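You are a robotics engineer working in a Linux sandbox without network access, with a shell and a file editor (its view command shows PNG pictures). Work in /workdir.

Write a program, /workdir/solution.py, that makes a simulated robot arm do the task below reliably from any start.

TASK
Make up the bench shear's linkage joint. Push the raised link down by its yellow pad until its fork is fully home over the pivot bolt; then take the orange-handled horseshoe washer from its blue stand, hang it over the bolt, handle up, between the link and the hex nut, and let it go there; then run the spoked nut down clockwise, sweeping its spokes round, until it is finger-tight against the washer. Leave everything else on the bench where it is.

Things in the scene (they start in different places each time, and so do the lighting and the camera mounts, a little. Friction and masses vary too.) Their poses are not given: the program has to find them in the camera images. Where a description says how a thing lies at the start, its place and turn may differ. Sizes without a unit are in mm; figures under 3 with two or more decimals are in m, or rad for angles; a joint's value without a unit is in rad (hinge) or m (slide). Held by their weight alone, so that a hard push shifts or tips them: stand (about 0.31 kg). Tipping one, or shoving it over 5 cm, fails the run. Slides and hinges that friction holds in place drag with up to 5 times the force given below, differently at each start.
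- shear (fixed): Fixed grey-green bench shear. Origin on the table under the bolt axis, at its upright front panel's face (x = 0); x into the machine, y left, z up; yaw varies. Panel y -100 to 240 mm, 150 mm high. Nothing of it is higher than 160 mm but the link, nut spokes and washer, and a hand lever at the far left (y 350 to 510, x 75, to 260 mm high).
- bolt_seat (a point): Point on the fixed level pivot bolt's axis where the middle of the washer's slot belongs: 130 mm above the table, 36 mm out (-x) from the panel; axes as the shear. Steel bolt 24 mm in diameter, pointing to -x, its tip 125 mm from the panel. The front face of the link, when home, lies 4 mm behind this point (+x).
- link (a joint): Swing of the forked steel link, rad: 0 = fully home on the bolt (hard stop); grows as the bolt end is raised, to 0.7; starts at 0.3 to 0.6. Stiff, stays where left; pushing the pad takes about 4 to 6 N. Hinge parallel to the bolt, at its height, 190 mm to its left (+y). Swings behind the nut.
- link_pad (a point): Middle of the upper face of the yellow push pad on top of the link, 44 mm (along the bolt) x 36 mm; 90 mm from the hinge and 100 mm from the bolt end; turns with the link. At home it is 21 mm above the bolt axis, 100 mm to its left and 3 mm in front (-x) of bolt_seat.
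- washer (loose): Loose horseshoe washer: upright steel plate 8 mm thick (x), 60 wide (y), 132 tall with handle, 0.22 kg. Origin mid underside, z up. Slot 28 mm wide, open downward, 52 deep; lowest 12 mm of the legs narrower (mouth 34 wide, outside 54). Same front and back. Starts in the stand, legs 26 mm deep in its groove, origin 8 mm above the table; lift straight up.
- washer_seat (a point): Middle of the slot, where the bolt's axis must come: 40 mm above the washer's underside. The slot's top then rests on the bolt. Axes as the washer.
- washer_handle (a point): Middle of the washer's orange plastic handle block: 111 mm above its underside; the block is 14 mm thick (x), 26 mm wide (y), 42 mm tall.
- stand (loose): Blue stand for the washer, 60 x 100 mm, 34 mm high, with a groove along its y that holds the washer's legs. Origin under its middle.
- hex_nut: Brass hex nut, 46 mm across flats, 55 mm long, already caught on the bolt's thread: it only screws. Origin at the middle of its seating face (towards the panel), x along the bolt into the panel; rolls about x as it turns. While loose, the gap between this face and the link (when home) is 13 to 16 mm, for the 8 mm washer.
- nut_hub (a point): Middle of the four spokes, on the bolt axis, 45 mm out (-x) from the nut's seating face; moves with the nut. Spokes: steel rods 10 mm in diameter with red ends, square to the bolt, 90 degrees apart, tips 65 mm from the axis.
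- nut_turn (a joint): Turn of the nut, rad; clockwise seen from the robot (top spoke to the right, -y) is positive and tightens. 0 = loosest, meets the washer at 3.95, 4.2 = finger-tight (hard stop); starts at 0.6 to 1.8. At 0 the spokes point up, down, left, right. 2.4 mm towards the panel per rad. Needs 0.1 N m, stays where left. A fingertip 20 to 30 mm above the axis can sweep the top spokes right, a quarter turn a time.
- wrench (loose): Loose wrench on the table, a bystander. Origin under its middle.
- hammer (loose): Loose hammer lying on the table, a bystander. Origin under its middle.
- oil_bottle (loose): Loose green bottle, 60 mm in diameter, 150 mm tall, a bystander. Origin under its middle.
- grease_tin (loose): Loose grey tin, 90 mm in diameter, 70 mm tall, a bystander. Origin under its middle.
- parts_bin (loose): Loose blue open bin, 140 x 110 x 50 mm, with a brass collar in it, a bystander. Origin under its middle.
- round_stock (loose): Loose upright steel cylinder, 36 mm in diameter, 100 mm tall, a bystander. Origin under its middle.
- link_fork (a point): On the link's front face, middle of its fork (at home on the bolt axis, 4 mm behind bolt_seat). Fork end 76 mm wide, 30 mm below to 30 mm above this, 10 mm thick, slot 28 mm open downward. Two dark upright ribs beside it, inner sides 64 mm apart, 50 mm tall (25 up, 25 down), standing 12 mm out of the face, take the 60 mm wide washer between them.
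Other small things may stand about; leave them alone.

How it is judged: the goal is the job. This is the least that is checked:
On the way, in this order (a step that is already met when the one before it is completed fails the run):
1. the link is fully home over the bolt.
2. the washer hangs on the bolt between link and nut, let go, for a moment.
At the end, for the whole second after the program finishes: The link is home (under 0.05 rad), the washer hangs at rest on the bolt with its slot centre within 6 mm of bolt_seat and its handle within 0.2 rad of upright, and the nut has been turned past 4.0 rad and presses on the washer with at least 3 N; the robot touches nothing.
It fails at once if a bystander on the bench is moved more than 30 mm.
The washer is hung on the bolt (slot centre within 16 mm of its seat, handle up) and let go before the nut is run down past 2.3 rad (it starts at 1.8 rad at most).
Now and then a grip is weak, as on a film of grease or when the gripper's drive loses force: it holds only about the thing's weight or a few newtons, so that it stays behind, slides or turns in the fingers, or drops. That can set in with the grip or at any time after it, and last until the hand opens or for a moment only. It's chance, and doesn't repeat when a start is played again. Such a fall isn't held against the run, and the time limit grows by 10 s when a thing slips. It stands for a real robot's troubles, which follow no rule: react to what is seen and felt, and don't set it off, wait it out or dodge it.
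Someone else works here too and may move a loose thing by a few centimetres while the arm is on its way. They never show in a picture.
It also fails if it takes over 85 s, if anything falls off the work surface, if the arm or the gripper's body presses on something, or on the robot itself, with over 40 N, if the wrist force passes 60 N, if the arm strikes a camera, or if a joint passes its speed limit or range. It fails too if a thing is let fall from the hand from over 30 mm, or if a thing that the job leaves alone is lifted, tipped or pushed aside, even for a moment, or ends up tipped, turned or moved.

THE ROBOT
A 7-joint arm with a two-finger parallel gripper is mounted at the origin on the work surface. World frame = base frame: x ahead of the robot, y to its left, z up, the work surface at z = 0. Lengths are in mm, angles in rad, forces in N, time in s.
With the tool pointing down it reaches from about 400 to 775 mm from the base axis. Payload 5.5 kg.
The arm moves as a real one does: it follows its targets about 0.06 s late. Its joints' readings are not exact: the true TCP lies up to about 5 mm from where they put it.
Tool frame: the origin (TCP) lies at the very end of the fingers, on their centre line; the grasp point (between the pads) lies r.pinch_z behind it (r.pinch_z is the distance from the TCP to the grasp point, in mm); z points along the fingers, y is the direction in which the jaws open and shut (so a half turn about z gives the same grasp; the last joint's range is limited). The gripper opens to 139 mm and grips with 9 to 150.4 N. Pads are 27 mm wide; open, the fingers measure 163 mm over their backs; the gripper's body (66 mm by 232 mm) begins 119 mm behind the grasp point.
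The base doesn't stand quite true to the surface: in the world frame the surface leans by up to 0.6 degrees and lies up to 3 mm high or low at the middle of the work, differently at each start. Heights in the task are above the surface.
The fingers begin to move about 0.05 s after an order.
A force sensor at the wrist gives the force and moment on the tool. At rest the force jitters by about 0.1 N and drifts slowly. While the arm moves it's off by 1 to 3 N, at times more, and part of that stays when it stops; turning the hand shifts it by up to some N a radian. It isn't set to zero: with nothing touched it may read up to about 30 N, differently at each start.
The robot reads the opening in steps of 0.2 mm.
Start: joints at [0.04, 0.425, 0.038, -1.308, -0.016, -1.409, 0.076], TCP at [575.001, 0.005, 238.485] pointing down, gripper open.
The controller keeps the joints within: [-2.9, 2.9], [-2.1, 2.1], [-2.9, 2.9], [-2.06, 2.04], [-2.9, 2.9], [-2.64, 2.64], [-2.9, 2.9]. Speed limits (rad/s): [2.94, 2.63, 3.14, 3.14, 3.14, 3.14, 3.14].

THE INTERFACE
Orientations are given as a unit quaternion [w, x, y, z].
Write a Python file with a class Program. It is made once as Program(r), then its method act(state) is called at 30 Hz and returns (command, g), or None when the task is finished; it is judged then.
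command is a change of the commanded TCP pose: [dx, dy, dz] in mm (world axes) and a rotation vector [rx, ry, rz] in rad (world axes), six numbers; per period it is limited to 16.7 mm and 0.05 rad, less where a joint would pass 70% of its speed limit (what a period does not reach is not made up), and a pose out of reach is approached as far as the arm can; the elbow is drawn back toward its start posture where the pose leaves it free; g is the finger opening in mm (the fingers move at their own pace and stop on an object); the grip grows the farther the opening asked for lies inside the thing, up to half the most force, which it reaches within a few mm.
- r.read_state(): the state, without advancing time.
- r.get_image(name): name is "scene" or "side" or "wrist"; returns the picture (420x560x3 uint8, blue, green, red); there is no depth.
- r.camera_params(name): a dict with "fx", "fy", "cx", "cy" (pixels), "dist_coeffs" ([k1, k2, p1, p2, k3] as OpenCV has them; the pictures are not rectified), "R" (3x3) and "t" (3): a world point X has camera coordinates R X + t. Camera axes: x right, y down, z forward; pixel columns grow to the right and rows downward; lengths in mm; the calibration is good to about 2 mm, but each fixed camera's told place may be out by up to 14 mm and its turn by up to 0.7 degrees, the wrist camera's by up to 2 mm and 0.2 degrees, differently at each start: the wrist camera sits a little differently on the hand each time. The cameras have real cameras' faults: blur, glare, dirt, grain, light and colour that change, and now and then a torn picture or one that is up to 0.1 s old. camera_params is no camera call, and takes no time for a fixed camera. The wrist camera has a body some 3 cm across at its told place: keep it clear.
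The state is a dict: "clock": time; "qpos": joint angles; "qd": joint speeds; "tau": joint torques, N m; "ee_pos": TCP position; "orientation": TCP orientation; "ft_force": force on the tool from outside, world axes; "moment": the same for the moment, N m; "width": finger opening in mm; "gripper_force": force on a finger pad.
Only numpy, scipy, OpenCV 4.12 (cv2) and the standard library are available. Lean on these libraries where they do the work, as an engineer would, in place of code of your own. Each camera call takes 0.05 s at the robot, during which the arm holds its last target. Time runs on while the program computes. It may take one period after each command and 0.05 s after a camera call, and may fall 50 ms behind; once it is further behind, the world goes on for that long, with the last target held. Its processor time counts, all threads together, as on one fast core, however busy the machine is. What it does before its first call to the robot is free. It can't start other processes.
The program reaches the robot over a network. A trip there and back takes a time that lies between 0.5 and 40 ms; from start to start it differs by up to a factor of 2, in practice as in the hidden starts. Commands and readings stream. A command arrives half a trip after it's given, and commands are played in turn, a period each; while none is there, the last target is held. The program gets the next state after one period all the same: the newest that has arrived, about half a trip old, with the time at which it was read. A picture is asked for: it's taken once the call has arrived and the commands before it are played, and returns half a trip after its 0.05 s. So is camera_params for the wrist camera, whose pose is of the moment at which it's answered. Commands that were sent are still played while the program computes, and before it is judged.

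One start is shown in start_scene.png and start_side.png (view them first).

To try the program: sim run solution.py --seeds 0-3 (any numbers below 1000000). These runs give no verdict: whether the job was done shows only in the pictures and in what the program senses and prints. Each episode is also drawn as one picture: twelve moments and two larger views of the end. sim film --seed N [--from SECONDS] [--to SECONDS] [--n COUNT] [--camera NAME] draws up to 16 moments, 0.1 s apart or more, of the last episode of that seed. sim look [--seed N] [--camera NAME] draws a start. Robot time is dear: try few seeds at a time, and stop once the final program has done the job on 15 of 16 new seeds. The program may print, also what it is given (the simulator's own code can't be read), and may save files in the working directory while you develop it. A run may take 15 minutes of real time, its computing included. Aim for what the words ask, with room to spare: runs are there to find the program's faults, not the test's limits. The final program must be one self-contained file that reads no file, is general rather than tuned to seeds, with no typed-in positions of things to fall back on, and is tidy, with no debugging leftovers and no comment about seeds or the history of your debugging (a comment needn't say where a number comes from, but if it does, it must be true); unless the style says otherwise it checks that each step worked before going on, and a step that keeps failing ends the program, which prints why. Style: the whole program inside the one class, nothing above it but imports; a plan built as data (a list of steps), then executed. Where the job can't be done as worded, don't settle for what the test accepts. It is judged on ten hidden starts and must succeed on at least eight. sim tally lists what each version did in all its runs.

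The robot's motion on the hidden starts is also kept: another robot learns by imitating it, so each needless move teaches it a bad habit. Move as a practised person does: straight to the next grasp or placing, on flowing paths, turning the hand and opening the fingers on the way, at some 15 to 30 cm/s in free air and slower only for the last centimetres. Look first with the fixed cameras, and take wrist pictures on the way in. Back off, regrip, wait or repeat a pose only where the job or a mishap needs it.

View /workdir/start_scene.png

View /workdir/start_side.png

```bash
cd /workdir; ls -la; sim --help; sim run --help; sim look --help; sim film --help; nproc; python3 -c "import cv2,scipy,numpy;print(cv2.__version__,scipy.__version__,numpy.__version__)"
```

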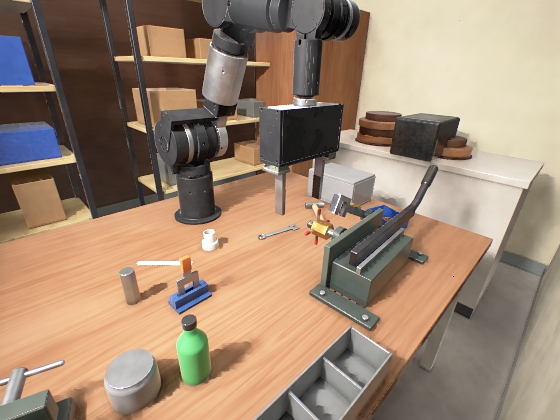

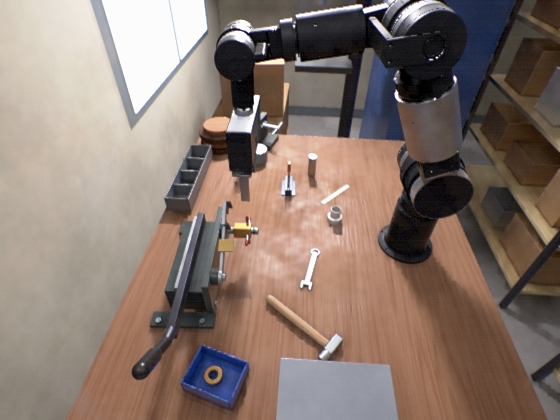

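```text
total 604
drwxr-xr-x  3 agent agent   4096 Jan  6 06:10 .
drwxr-xr-x 23 root  root    4096 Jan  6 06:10 ..
drwxr-xr-x  2 agent agent   4096 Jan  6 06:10 pics
-rw-r--r--  1 agent agent 295903 Jan  1  1970 start_scene.png
-rw-r--r--  1 agent agent 304686 Jan  1  1970 start_side.png
usage: sim [-h] {run,look,film,tally} ...

positional arguments:
  {run,look,film,tally}

options:
  -h, --help            show this help message and exit
usage: sim run [-h] [--seeds SEEDS] [--film] program

positional arguments:
  program

options:
  -h, --help     show this help message and exit
  --seeds SEEDS
  --film
usage: sim look [-h] [--seed SEED] [--camera CAMERA]

options:
  -h, --help       show this help message and exit
  --seed SEED
  --camera CAMERA
usage: sim film [-h] [--seed SEED] [--from START] [--to STOP] [--n N]
                [--camera CAMERA]

options:
  -h, --help       show this help message and exit
  --seed SEED
  --from START
  --to STOP
  --n N
  --camera CAMERA
4
4.12.0 1.16.1 2.3.5
```

```bash
cd /workdir; mkdir -p d; cat > probe.py <<'E'
import numpy as np, cv2, pickle, time
class Program:
    def __init__(s,r):
        s.r=r; s.n=0
    def act(s,st):
        r=s.r
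        out={'st':st}
        for c in ['scene','side','wrist']:
            out[c]=(r.get_image(c),r.camera_params(c))
            print(c,out[c][1])
        print(st,r.pinch_z,[a for a in dir(r) if a[0]!='_'])
        pickle.dump(out,open('d/start_%d.pkl'%(time.time()*1000),'wb'))
        return None
E
sim run probe.py --seeds 0-3; ls d pics
```

```text
seed 0: ran (1.52 s)
  peaks (forces smoothed over 0.04 s; joint_speed as a share of its limit): {'wrist_N': 0.02, 'joint_speed': 0.0}
  printed:
    scene {'fx': 288.98333333333335, 'fy': 288.98333333333335, 'cx': 279.5, 'cy': 209.5, 'dist_coeffs': array([-0.0033,  0.0014,  0.    ,  0.    ,  0.    ]), 'R': array([[ 0.72051829,  0.69340099,  0.00696189],
           [ 0.31695156, -0.320384  , -0.89269021],
           [-0.61676179,  0.6454062 , -0.45061705]]), 't': array([-362.83067574,   19.91149025, 1263.14910388])}
    side {'fx': 342.97375, 'fy': 342.57124999999996, 'cx': 283.70875, 'cy': 212.5975, 'dist_coeffs': array([-5.293e-02,  5.821e-02,  7.000e-05,  2.400e-04, -1.911e-02]), 'R': array([[-0.99791933, -0.06088416,  0.0212161 ],
           [-0.05640745,  0.66505413, -0.7446618 ],
           [ 0.03122825, -0.74430916, -0.6671047 ]]), 't': array([ 457.3488484 ,  104.21400063, 1261.22347602])}
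    wrist {'fx': 369.36666666666673, 'fy': 369.36666666666673, 'cx': 276.93333333333334, 'cy': 209.61666666666667, 'dist_coeffs': array([0.043, 0.   , 0.   , 0.   , 0.   ]), 'R': array([[-5.27126662e-05, -9.99999795e-01, -6.38409662e-04],
           [-9.71637656e-01, -9.97501044e-05,  2.36474640e-01],
           [-2.36474656e-01,  6.32768077e-04, -9.71637451e-01]]), 't': array([ -5.0876596 , 527.79011152, 620.6575525 ])}
    {'clock': 0.0, 'qpos': array([ 0.03959124,  0.4247747 ,  0.03769575, -1.30897969, -0.01553238,
           -1.40883667,  0.07642333]), 'qd': array([-0.00076759, -0.00040353, -0.00062277,  0.00022713,  0.00045164,
            0.00108176,  0.00010495]), 'tau': array([-3.71929264e-01, -7.25850117e+01, -3.14899800e+00,  2.58128194e+01,
           -1.85496666e+00, -3.27354307e-03,  2.17409227e-02]), 'ee_pos': array([5.74643514e+02, 1.05290943e-01, 2.38228521e+02]), 'orientation': array([-7.48445187e-05,  9.99999931e-01,  1.61446246e-05, -3.62690783e-04]), 'ft_force': array([  3.7353168 ,   7.16070512, -11.99299584]), 'moment': array([ 0.1286868 , -0.09852343, -0.01983244]), 'gripper_force': 0.0, 'width': 138.64499999999998} 11.5 ['MotionError', 'camera_params', 'get_image', 'pinch_z', 'read_state']
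seed 1: ran (1.56 s)
  peaks (forces smoothed over 0.04 s; joint_speed as a share of its limit): {'wrist_N': 0.01, 'joint_speed': 0.0}
  printed:
    scene {'fx': 288.98333333333335, 'fy': 288.98333333333335, 'cx': 279.5, 'cy': 209.5, 'dist_coeffs': array([-0.0033,  0.0014,  0.    ,  0.    ,  0.    ]), 'R': array([[ 0.73001481,  0.68341201,  0.00513832],
           [ 0.28760519, -0.30037975, -0.90942579],
           [-0.61996906,  0.6653721 , -0.41583451]]), 't': array([-374.06066879,   18.1943801 , 1253.24008384])}
    side {'fx': 342.97375, 'fy': 342.57124999999996, 'cx': 283.70875, 'cy': 212.5975, 'dist_coeffs': array([-5.293e-02,  5.821e-02,  7.000e-05,  2.400e-04, -1.911e-02]), 'R': array([[-0.99967387, -0.0250579 , -0.00492538],
           [-0.01298379,  0.66479545, -0.7469126 ],
           [ 0.02199043, -0.74660506, -0.66490398]]), 't': array([ 457.45608996,   81.24325591, 1284.3105819 ])}
    wrist {'fx': 369.36666666666673, 'fy': 369.36666666666673, 'cx': 276.93333333333334, 'cy': 209.61666666666667, 'dist_coeffs': array([0.043, 0.   , 0.   , 0.   , 0.   ]), 'R': array([[-5.91318772e-05, -9.99999815e-01, -6.05165970e-04],
           [-9.71492300e-01, -8.60212106e-05,  2.37071093e-01],
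           [-2.37071101e-01,  6.01932539e-04, -9.71492116e-01]]), 't': array([ -5.09984461, 527.59449072, 620.61128079])}
    {'clock': 0.0, 'qpos': array([ 0.03960404,  0.42539711,  0.03766952, -1.3089961 , -0.01553416,
           -1.40880137,  0.07639347]), 'qd': array([-6.36654702e-04, -3.59798565e-05,  7.51592552e-04,  3.90210182e-04,
            4.50339368e-04,  9.07198475e-04,  3.17895553e-04]), 'tau': array([-1.49773540e-01, -6.12035392e+01, -2.92230220e+00,  2.59220613e+01,
           -1.79558615e+00,  5.85238625e-02,  2.12875843e-02]), 'ee_pos': array([5.74595523e+02, 9.56925823e-02, 2.37866368e+02]), 'orientation': array([-5.70012123e-05,  9.99999778e-01,  2.57665150e-05, -6.63951056e-04]), 'ft_force': array([ 1.06121609, -6.839752  , -3.09291347]), 'moment': array([-0.01948995,  0.0395776 , -0.10366662]), 'gripper_force': 0.0, 'width': 138.64499999999998} 11.5 ['MotionError', 'camera_params', 'get_image', 'pinch_z', 'read_state']
seed 2: ran (1.52 s)
  peaks (forces smoothed over 0.04 s; joint_speed as a share of its limit): {'wrist_N': 0.02, 'joint_speed': 0.0}
  printed:
    scene {'fx': 288.98333333333335, 'fy': 288.98333333333335, 'cx': 279.5, 'cy': 209.5, 'dist_coeffs': array([-0.0033,  0.0014,  0.    ,  0.    ,  0.    ]), 'R': array([[ 0.71105387,  0.70303594, -0.0119525 ],
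           [ 0.30796108, -0.32666494, -0.89356029],
           [-0.63210946,  0.63168859, -0.44878408]]), 't': array([-356.3545494 ,    2.94099202, 1261.38735694])}
    side {'fx': 342.97375, 'fy': 342.57124999999996, 'cx': 283.70875, 'cy': 212.5975, 'dist_coeffs': array([-5.293e-02,  5.821e-02,  7.000e-05,  2.400e-04, -1.911e-02]), 'R': array([[-0.99757854, -0.06940781, -0.00442928],
           [-0.04362775,  0.67410313, -0.73734768],
           [ 0.05416348, -0.73536898, -0.67549892]]), 't': array([ 486.25446639,   96.7551737 , 1291.34247714])}
    wrist {'fx': 369.36666666666673, 'fy': 369.36666666666673, 'cx': 276.93333333333334, 'cy': 209.61666666666667, 'dist_coeffs': array([0.043, 0.   , 0.   , 0.   , 0.   ]), 'R': array([[-5.17951117e-05, -9.99999809e-01, -6.15599202e-04],
           [-9.71492466e-01, -9.56218130e-05,  2.37070410e-01],
           [-2.37070424e-01,  6.10329076e-04, -9.71492276e-01]]), 't': array([ -5.09079188, 527.601227  , 620.60611102])}
    {'clock': 0.0, 'qpos': array([ 0.03962742,  0.42540421,  0.03768551, -1.30898039, -0.01554366,
           -1.40878313,  0.07640344]), 'qd': array([ 0.00045021,  0.0002499 ,  0.00045902, -0.00089399,  0.00035739,
            0.00057814,  0.00014685]), 'tau': array([-4.15914535e-01, -6.19267277e+01, -3.22799323e+00,  2.57836263e+01,
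           -1.85619874e+00, -1.97297833e-02, -3.66872575e-03]), 'ee_pos': array([5.74612864e+02, 1.15034768e-01, 2.37867954e+02]), 'orientation': array([-5.67436683e-05,  9.99999786e-01,  4.03986984e-05, -6.50349630e-04]), 'ft_force': array([ -0.27944604,  -2.59548324, -10.29558916]), 'moment': array([ 0.17894168, -0.01251999, -0.00245609]), 'gripper_force': 0.0, 'width': 138.64499999999998} 11.5 ['MotionError', 'camera_params', 'get_image', 'pinch_z', 'read_state']
seed 3: ran (1.53 s)
  peaks (forces smoothed over 0.04 s; joint_speed as a share of its limit): {'wrist_N': 0.01, 'joint_speed': 0.0}
  printed:
    scene {'fx': 288.98333333333335, 'fy': 288.98333333333335, 'cx': 279.5, 'cy': 209.5, 'dist_coeffs': array([-0.0033,  0.0014,  0.    ,  0.    ,  0.    ]), 'R': array([[ 0.71246327,  0.70170255,  0.00310221],
           [ 0.32674454, -0.32783632, -0.88643181],
           [-0.62099445,  0.63256373, -0.46284881]]), 't': array([-357.0983547 ,  -17.68796535, 1266.96895416])}
    side {'fx': 342.97375, 'fy': 342.57124999999996, 'cx': 283.70875, 'cy': 212.5975, 'dist_coeffs': array([-5.293e-02,  5.821e-02,  7.000e-05,  2.400e-04, -1.911e-02]), 'R': array([[-0.99855516, -0.0535422 , -0.0045639 ],
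           [-0.03051521,  0.63490824, -0.77198468],
           [ 0.04423142, -0.77073002, -0.63562475]]), 't': array([ 446.5342087 ,  120.16229007, 1276.22422031])}
    wrist {'fx': 369.36666666666673, 'fy': 369.36666666666673, 'cx': 276.93333333333334, 'cy': 209.61666666666667, 'dist_coeffs': array([0.043, 0.   , 0.   , 0.   , 0.   ]), 'R': array([[-5.74088634e-05, -9.99999812e-01, -6.11222835e-04],
           [-9.71492982e-01, -8.91292668e-05,  2.37068299e-01],
           [-2.37068309e-01,  6.07408516e-04, -9.71492794e-01]]), 't': array([ -5.09642688, 527.60369787, 620.60686538])}
    {'clock': 0.0, 'qpos': array([ 0.0396083 ,  0.4254066 ,  0.03766822, -1.3089798 , -0.01551031,
           -1.40879871,  0.07640843]), 'qd': array([ 1.19686013e-04,  4.02364206e-04, -1.24230340e-04, -3.51427903e-04,
            5.27498981e-05, -3.01483018e-04, -1.30151820e-05]), 'tau': array([ 8.29607865e-03, -6.24594540e+01, -3.14211505e+00,  2.56732326e+01,
           -1.82141718e+00, -6.08545354e-02,  2.61930827e-02]), 'ee_pos': array([5.74603027e+02, 1.08470159e-01, 2.37865721e+02]), 'orientation': array([-6.89749865e-05,  9.99999780e-01,  1.77627445e-05, -6.60127546e-04]), 'ft_force': array([3.38391880e+00, 1.85610597e-03, 3.46216964e-01]), 'moment': array([-0.0018379 , -0.04797205,  0.00236319]), 'gripper_force': 0.0, 'width': 138.64499999999998} 11.5 ['MotionError', 'camera_params', 'get_image', 'pinch_z', 'read_state']
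4 run
d:
start_1799215868383.pkl
start_1799215869238.pkl
start_1799215869421.pkl
start_1799215869447.pkl

pics:
```

```bash
cd /workdir; cat > v.py <<'E'
import pickle,glob,cv2,numpy as np
fs=sorted(glob.glob('d/start_*.pkl'))
D=[pickle.load(open(f,'rb')) for f in fs]
cv2.imwrite('pics/a.png',np.vstack([np.hstack([d[c][0] for c in ['scene','side','wrist']]) for d in D]))
cv2.imwrite('pics/b.png',np.vstack([np.hstack([cv2.resize(d['wrist'][0],None,fx=1.7,fy=1.7,interpolation=cv2.INTER_CUBIC) for d in D[i:i+2]]) for i in (0,2)]))
for c in ['scene','side','wrist']:
    p=D[0][c][1];print(c,-p['R'].T@p['t'])
E
python3 v.py; sim look --seed 0 --camera x
```

View /workdir/pics/a.png

View /workdir/pics/b.png

```text
scene [1049.81645317 -545.31322987  564.45918766]
side [419.35462694 918.14008971 945.79640278]
wrist [659.68770725  -5.41911467 477.83226977]
refused: cameras: scene, side, wrist
```

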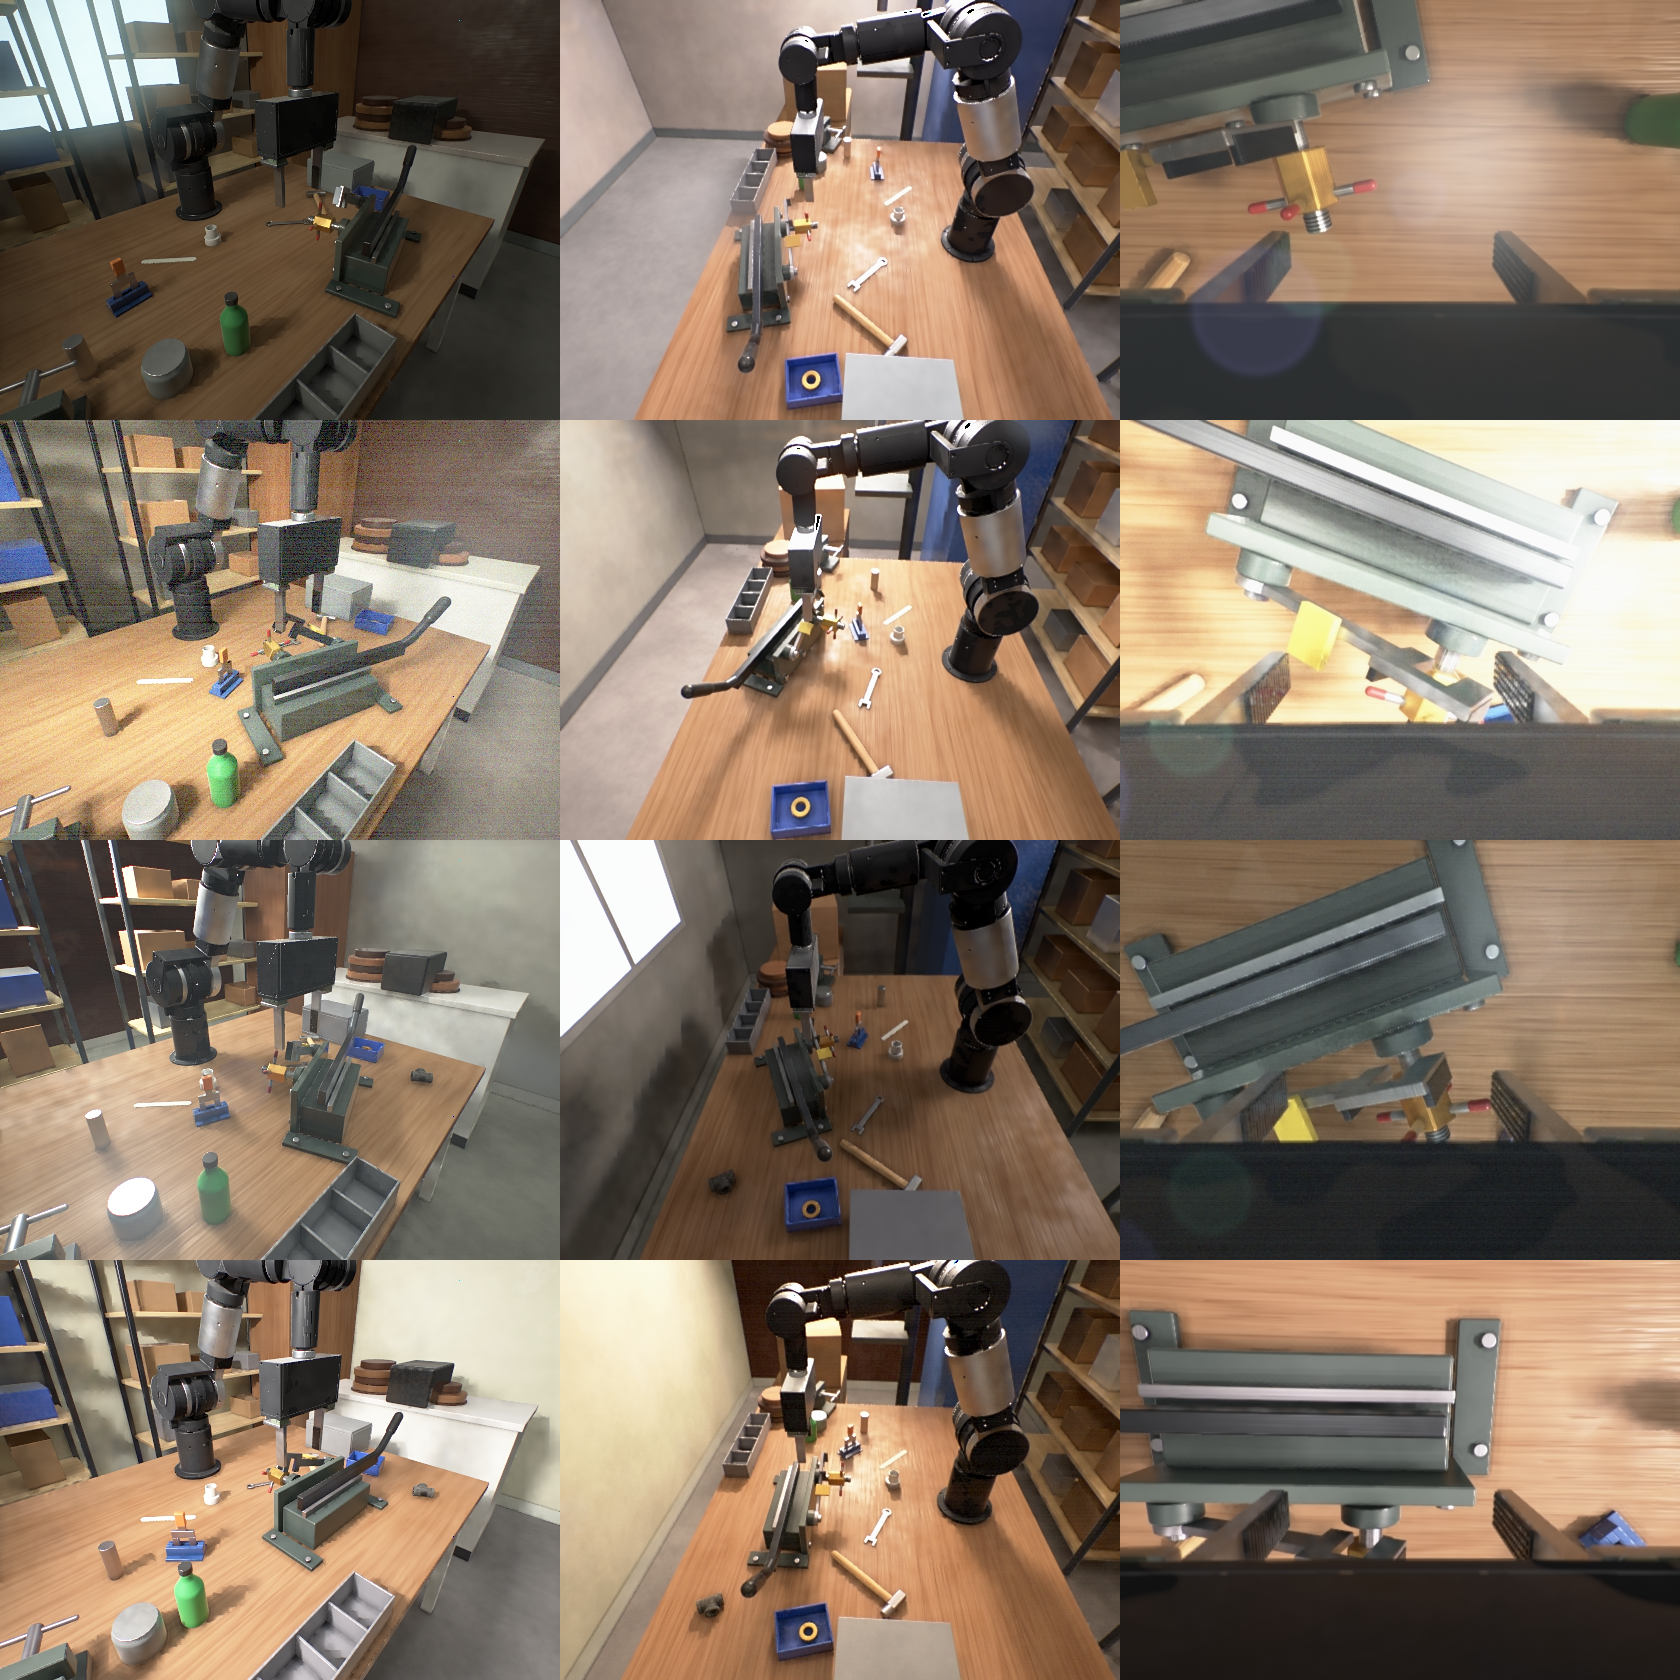

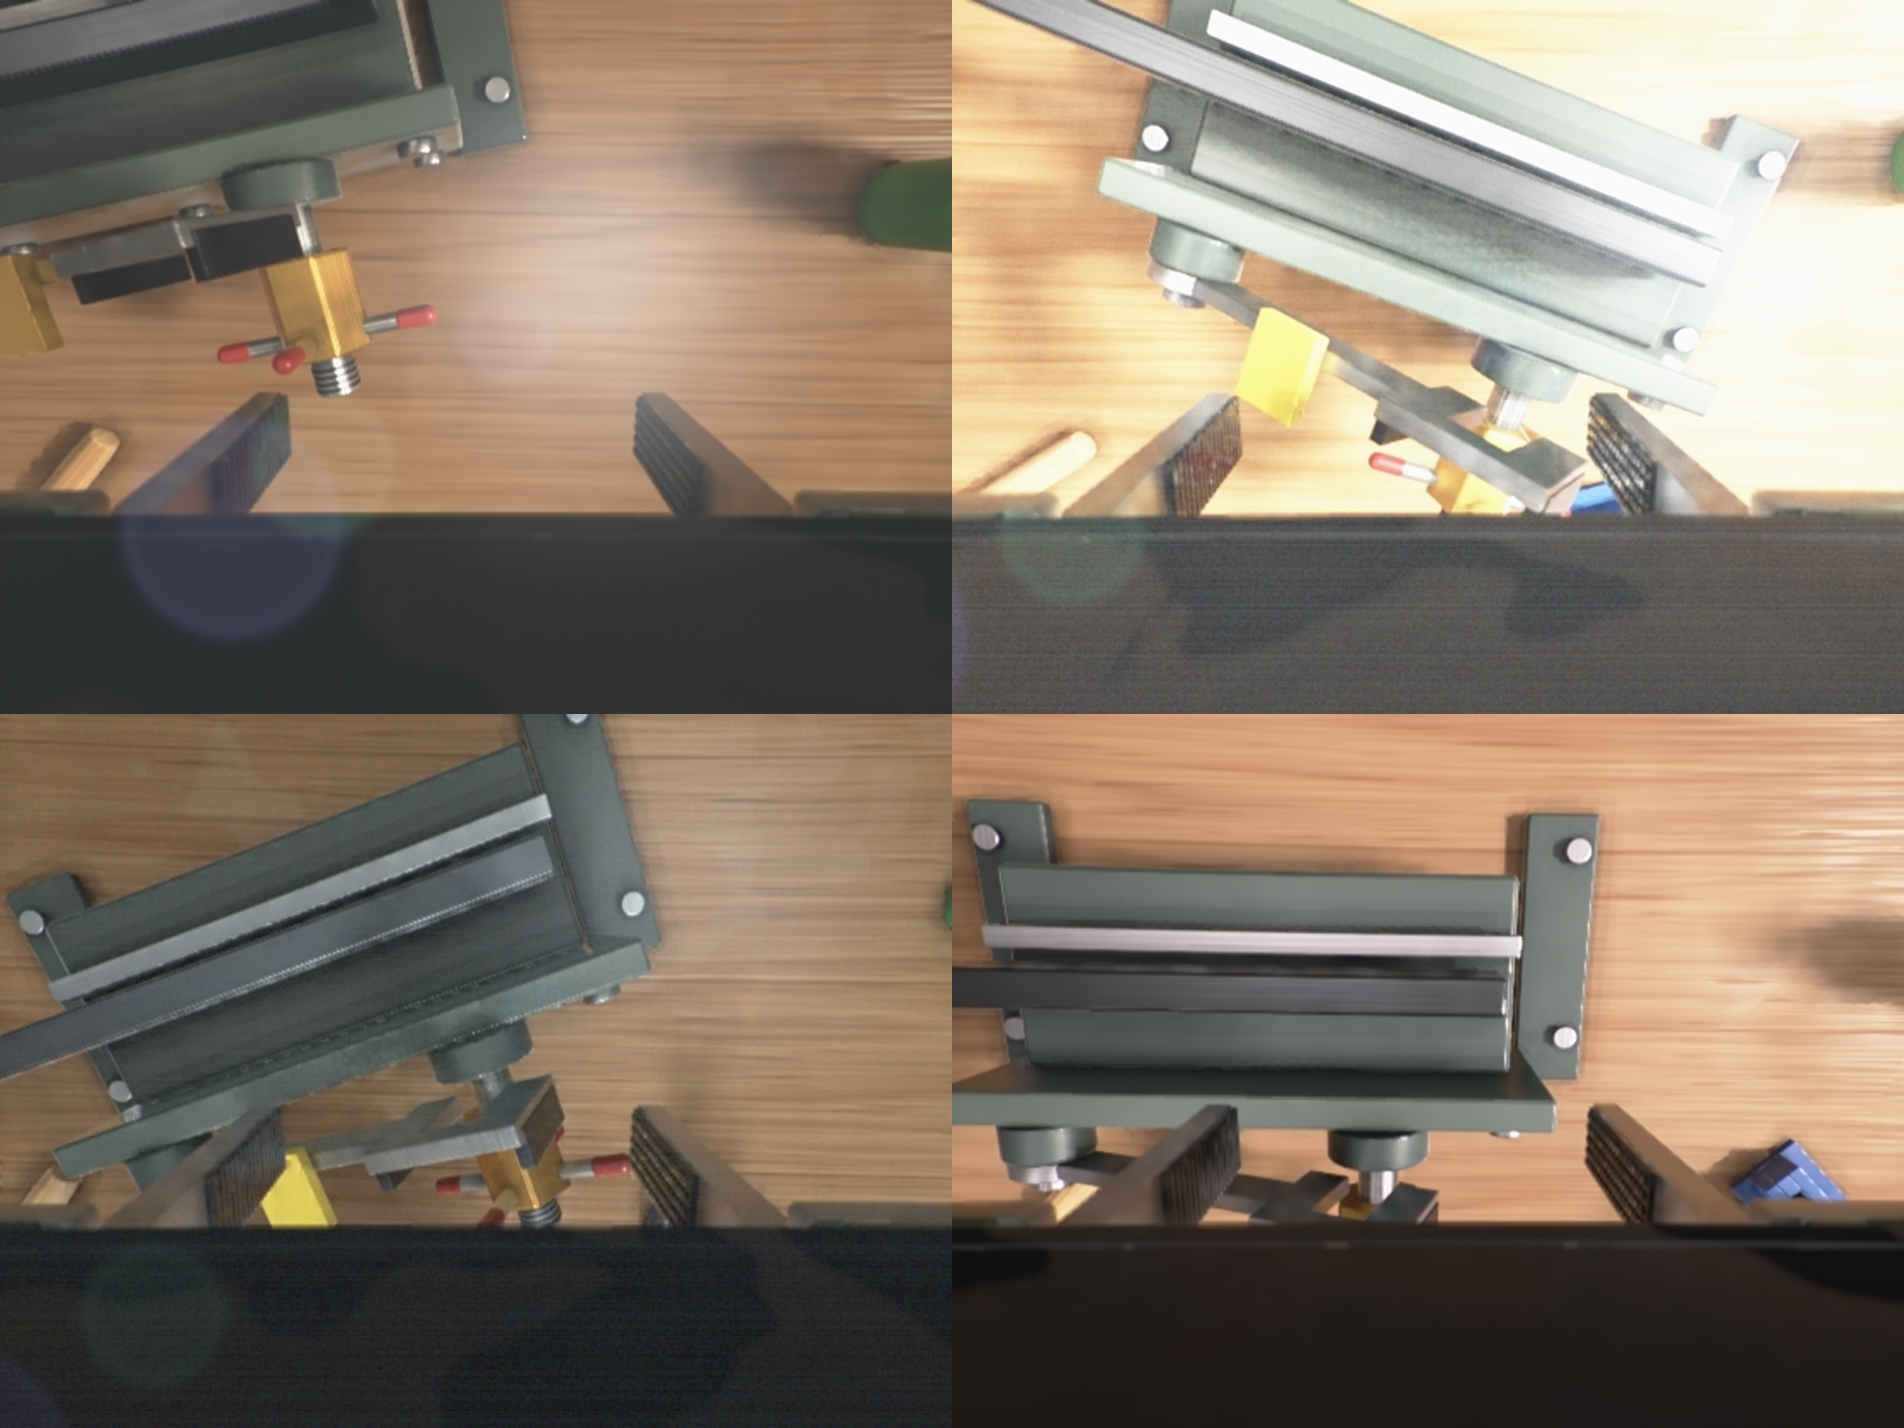

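```bash
cd /workdir; cat > probe2.py <<'E'
import numpy as np, cv2, pickle, time
from scipy.spatial.transform import Rotation as Ro
class Program:
    def __init__(s,r):
        s.r=r; s.g=s.run(); s.w=139
    def act(s,st):
        s.st=st
        return next(s.g,None)
    def mv(s,p,yaw,T):
        p=np.array(p,float);n=int(T*30);d=p-s.p;dy=yaw-s.y
        u=np.linspace(0,1,n+1);u=u*u*(3-2*u)
        for k in np.diff(u): yield (np.r_[d*k,0,0,dy*k],s.w)
        s.p=p;s.y=yaw
        for k in range(7): yield (np.zeros(6),s.w)
        s.out['views'].append((s.r.get_image('wrist'),s.r.camera_params('wrist'),s.st))
        print(p,s.st['ee_pos'].round(2),s.st['ft_force'].round(1),s.st['qpos'].round(2))
    def run(s):
        r=s.r; s.p=np.array([575,0,238.5]); s.y=0
        s.out={'st':s.st,'views':[]}
        for c in ['scene','side','wrist']:
            s.out[c]=(r.get_image(c),r.camera_params(c))
        yield from s.mv([575,0,340],0,.7)
        s.w=0
        yield from s.mv([520,60,320],0,.7)
        yield from s.mv([600,-30,320],1.57,1.6)
        s.w=60
        yield from s.mv([500,-270,300],1.0,1.4)
        yield from s.mv([450,-240,230],0,1.2)
        pickle.dump(s.out,open('d/p2_%d.pkl'%(s.out['scene'][1]['t'][2]*100),'wb'))
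        print(s.out['scene'][1]['t'][2]*100)
E
sim run probe2.py --seeds 2-7; cat > v.py <<'E'
import pickle,glob,cv2,numpy as np
fs=sorted(glob.glob('d/p2_*.pkl'));print(fs)
D=[pickle.load(open(f,'rb')) for f in fs]
for k in (0,1):
  cv2.imwrite('pics/a%d.png'%k,np.hstack([np.vstack([d['scene'][0]]+[v[0][:310] for v in d['views']]) for d in D[3*k:3*k+3]]))
E
python3 v.py
```

View /workdir/pics/a0.png

View /workdir/pics/a1.png

```text
seed 2: ran (8.72 s)
  peaks (forces smoothed over 0.04 s; joint_speed as a share of its limit): {'wrist_N': 2.35, 'joint_speed': 0.5}
  printed:
    [575.   0. 340.] [5.7519e+02 2.0000e-01 3.4061e+02] [ -0.4  -3.  -10.1] [ 0.01  0.41  0.09 -1.07 -0.03 -1.67  0.09]
    [520.  60. 320.] [519.46  59.8  319.66] [ -0.3  -2.8 -10.4] [ 0.15  0.29  0.06 -1.29 -0.02 -1.57  0.2 ]
    [600. -30. 320.] [600.27 -30.86 320.02] [ -0.2  -2.6 -10.3] [-0.14  0.43  0.26 -1.08 -0.11 -1.64 -1.48]
    [ 500. -270.  300.] [ 500.23 -269.66  299.24] [ -0.2  -2.5 -10.4] [-0.44  0.4   0.01 -1.18 -0.   -1.56 -1.43]
    [ 450. -240.  230.] [ 450.59 -239.56  230.11] [ -0.4  -2.7 -10.2] [-0.3   0.34 -0.17 -1.47  0.06 -1.33 -0.47]
    126138.73569389086
seed 3: ran (8.8 s)
  peaks (forces smoothed over 0.04 s; joint_speed as a share of its limit): {'wrist_N': 2.37, 'joint_speed': 0.5}
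  printed:
    [575.   0. 340.] [5.7522e+02 1.9000e-01 3.4063e+02] [ 3.5 -0.1 -0.2] [ 0.01  0.41  0.09 -1.07 -0.03 -1.67  0.09]
    [520.  60. 320.] [519.42  59.85 319.71] [ 3.4 -0.3 -0.2] [ 0.15  0.29  0.06 -1.29 -0.02 -1.57  0.2 ]
    [600. -30. 320.] [600.29 -30.91 319.99] [3.  0.  0.2] [-0.14  0.43  0.26 -1.08 -0.11 -1.64 -1.48]
    [ 500. -270.  300.] [ 500.16 -269.77  299.24] [ 3.3 -0.1 -0. ] [-0.44  0.4   0.01 -1.18 -0.   -1.56 -1.43]
    [ 450. -240.  230.] [ 450.57 -239.56  230.12] [ 3.5 -0.1  0.2] [-0.3   0.34 -0.17 -1.47  0.06 -1.33 -0.47]
    126696.89541600125
seed 4: ran (8.9 s)
  peaks (forces smoothed over 0.04 s; joint_speed as a share of its limit): {'wrist_N': 2.36, 'joint_speed': 0.5}
  printed:
    [575.   0. 340.] [5.7523e+02 2.0000e-01 3.4066e+02] [-8.3 -0.6 -2.6] [ 0.01  0.41  0.09 -1.07 -0.03 -1.67  0.09]
    [520.  60. 320.] [519.4   59.88 319.77] [-8.3 -0.6 -2.6] [ 0.15  0.29  0.06 -1.29 -0.02 -1.57  0.2 ]
    [600. -30. 320.] [600.31 -30.97 319.98] [-7.9 -1.  -2.4] [-0.14  0.43  0.26 -1.08 -0.11 -1.64 -1.48]
    [ 500. -270.  300.] [ 500.08 -269.87  299.23] [-8.1 -0.9 -2.9] [-0.44  0.4   0.01 -1.18 -0.   -1.56 -1.43]
    [ 450. -240.  230.] [ 450.59 -239.56  230.14] [-8.  -0.5 -2.4] [-0.29  0.34 -0.17 -1.47  0.06 -1.33 -0.47]
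    126341.64333793378
seed 5: ran (8.81 s)
  peaks (forces smoothed over 0.04 s; joint_speed as a share of its limit): {'wrist_N': 2.37, 'joint_speed': 0.5}
  printed:
    [575.   0. 340.] [5.7532e+02 2.1000e-01 3.4075e+02] [ 1.6 -8.6 -1.5] [ 0.01  0.41  0.09 -1.07 -0.03 -1.67  0.09]
    [520.  60. 320.] [519.42  59.85 319.71] [ 1.6 -8.6 -1.9] [ 0.15  0.29  0.06 -1.29 -0.02 -1.57  0.2 ]
    [600. -30. 320.] [600.3  -30.91 320.  ] [ 1.3 -8.8 -1.7] [-0.14  0.43  0.26 -1.08 -0.11 -1.64 -1.48]
    [ 500. -270.  300.] [ 500.16 -269.76  299.24] [ 1.5 -9.  -1.5] [-0.44  0.4   0.01 -1.18 -0.   -1.56 -1.43]
    [ 450. -240.  230.] [ 450.58 -239.55  230.13] [ 1.8 -8.8 -1.5] [-0.3   0.34 -0.17 -1.47  0.06 -1.33 -0.47]
    126218.23050583701
seed 6: ran (8.88 s)
  peaks (forces smoothed over 0.04 s; joint_speed as a share of its limit): {'wrist_N': 2.31, 'joint_speed': 0.5}
  printed:
    [575.   0. 340.] [5.7520e+02 1.8000e-01 3.4094e+02] [-3.9  9.5  1.3] [ 0.01  0.41  0.09 -1.07 -0.03 -1.67  0.09]
    [520.  60. 320.] [519.43  59.84 319.72] [-4.   9.3  0.9] [ 0.15  0.29  0.06 -1.29 -0.02 -1.57  0.2 ]
    [600. -30. 320.] [600.29 -30.9  320.02] [-4.4  9.4  1. ] [-0.14  0.43  0.26 -1.08 -0.11 -1.64 -1.48]
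    [ 500. -270.  300.] [ 500.17 -269.76  299.24] [-4.3  9.7  1. ] [-0.44  0.4   0.01 -1.18 -0.   -1.56 -1.43]
    [ 450. -240.  230.] [ 450.58 -239.57  230.13] [-3.6  9.4  1.3] [-0.3   0.34 -0.17 -1.47  0.06 -1.33 -0.47]
    126092.99065402715
seed 7: ran (8.91 s)
  peaks (forces smoothed over 0.04 s; joint_speed as a share of its limit): {'wrist_N': 2.32, 'joint_speed': 0.5}
  printed:
    [575.   0. 340.] [5.7522e+02 2.1000e-01 3.4102e+02] [ 2.1 -6.7  0.6] [ 0.01  0.41  0.09 -1.07 -0.03 -1.67  0.09]
    [520.  60. 320.] [519.39  59.89 319.78] [ 1.8 -6.7  0.5] [ 0.15  0.29  0.06 -1.29 -0.02 -1.57  0.2 ]
    [600. -30. 320.] [600.29 -30.95 319.97] [ 1.5 -6.8  0.8] [-0.14  0.43  0.26 -1.08 -0.11 -1.64 -1.48]
    [ 500. -270.  300.] [ 500.08 -269.86  299.22] [ 1.8 -6.5  0.5] [-0.44  0.4   0.01 -1.18 -0.   -1.56 -1.43]
    [ 450. -240.  230.] [ 450.57 -239.56  230.13] [ 2.2 -6.5  0.9] [-0.29  0.34 -0.17 -1.47  0.06 -1.33 -0.47]
    123845.86331679231
seed 2 drawn, picture: /workdir/pics/film_10_2.png
seed 3 drawn, picture: /workdir/pics/film_10_3.png
seed 4 drawn, picture: /workdir/pics/film_10_4.png
seed 5 drawn, picture: /workdir/pics/film_10_5.png
seed 6 drawn, picture: /workdir/pics/film_10_6.png
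seed 7 drawn, picture: /workdir/pics/film_10_7.png
6 run
['d/p2_123845.pkl', 'd/p2_126092.pkl', 'd/p2_126138.pkl', 'd/p2_126218.pkl', 'd/p2_126341.pkl', 'd/p2_126696.pkl']
```

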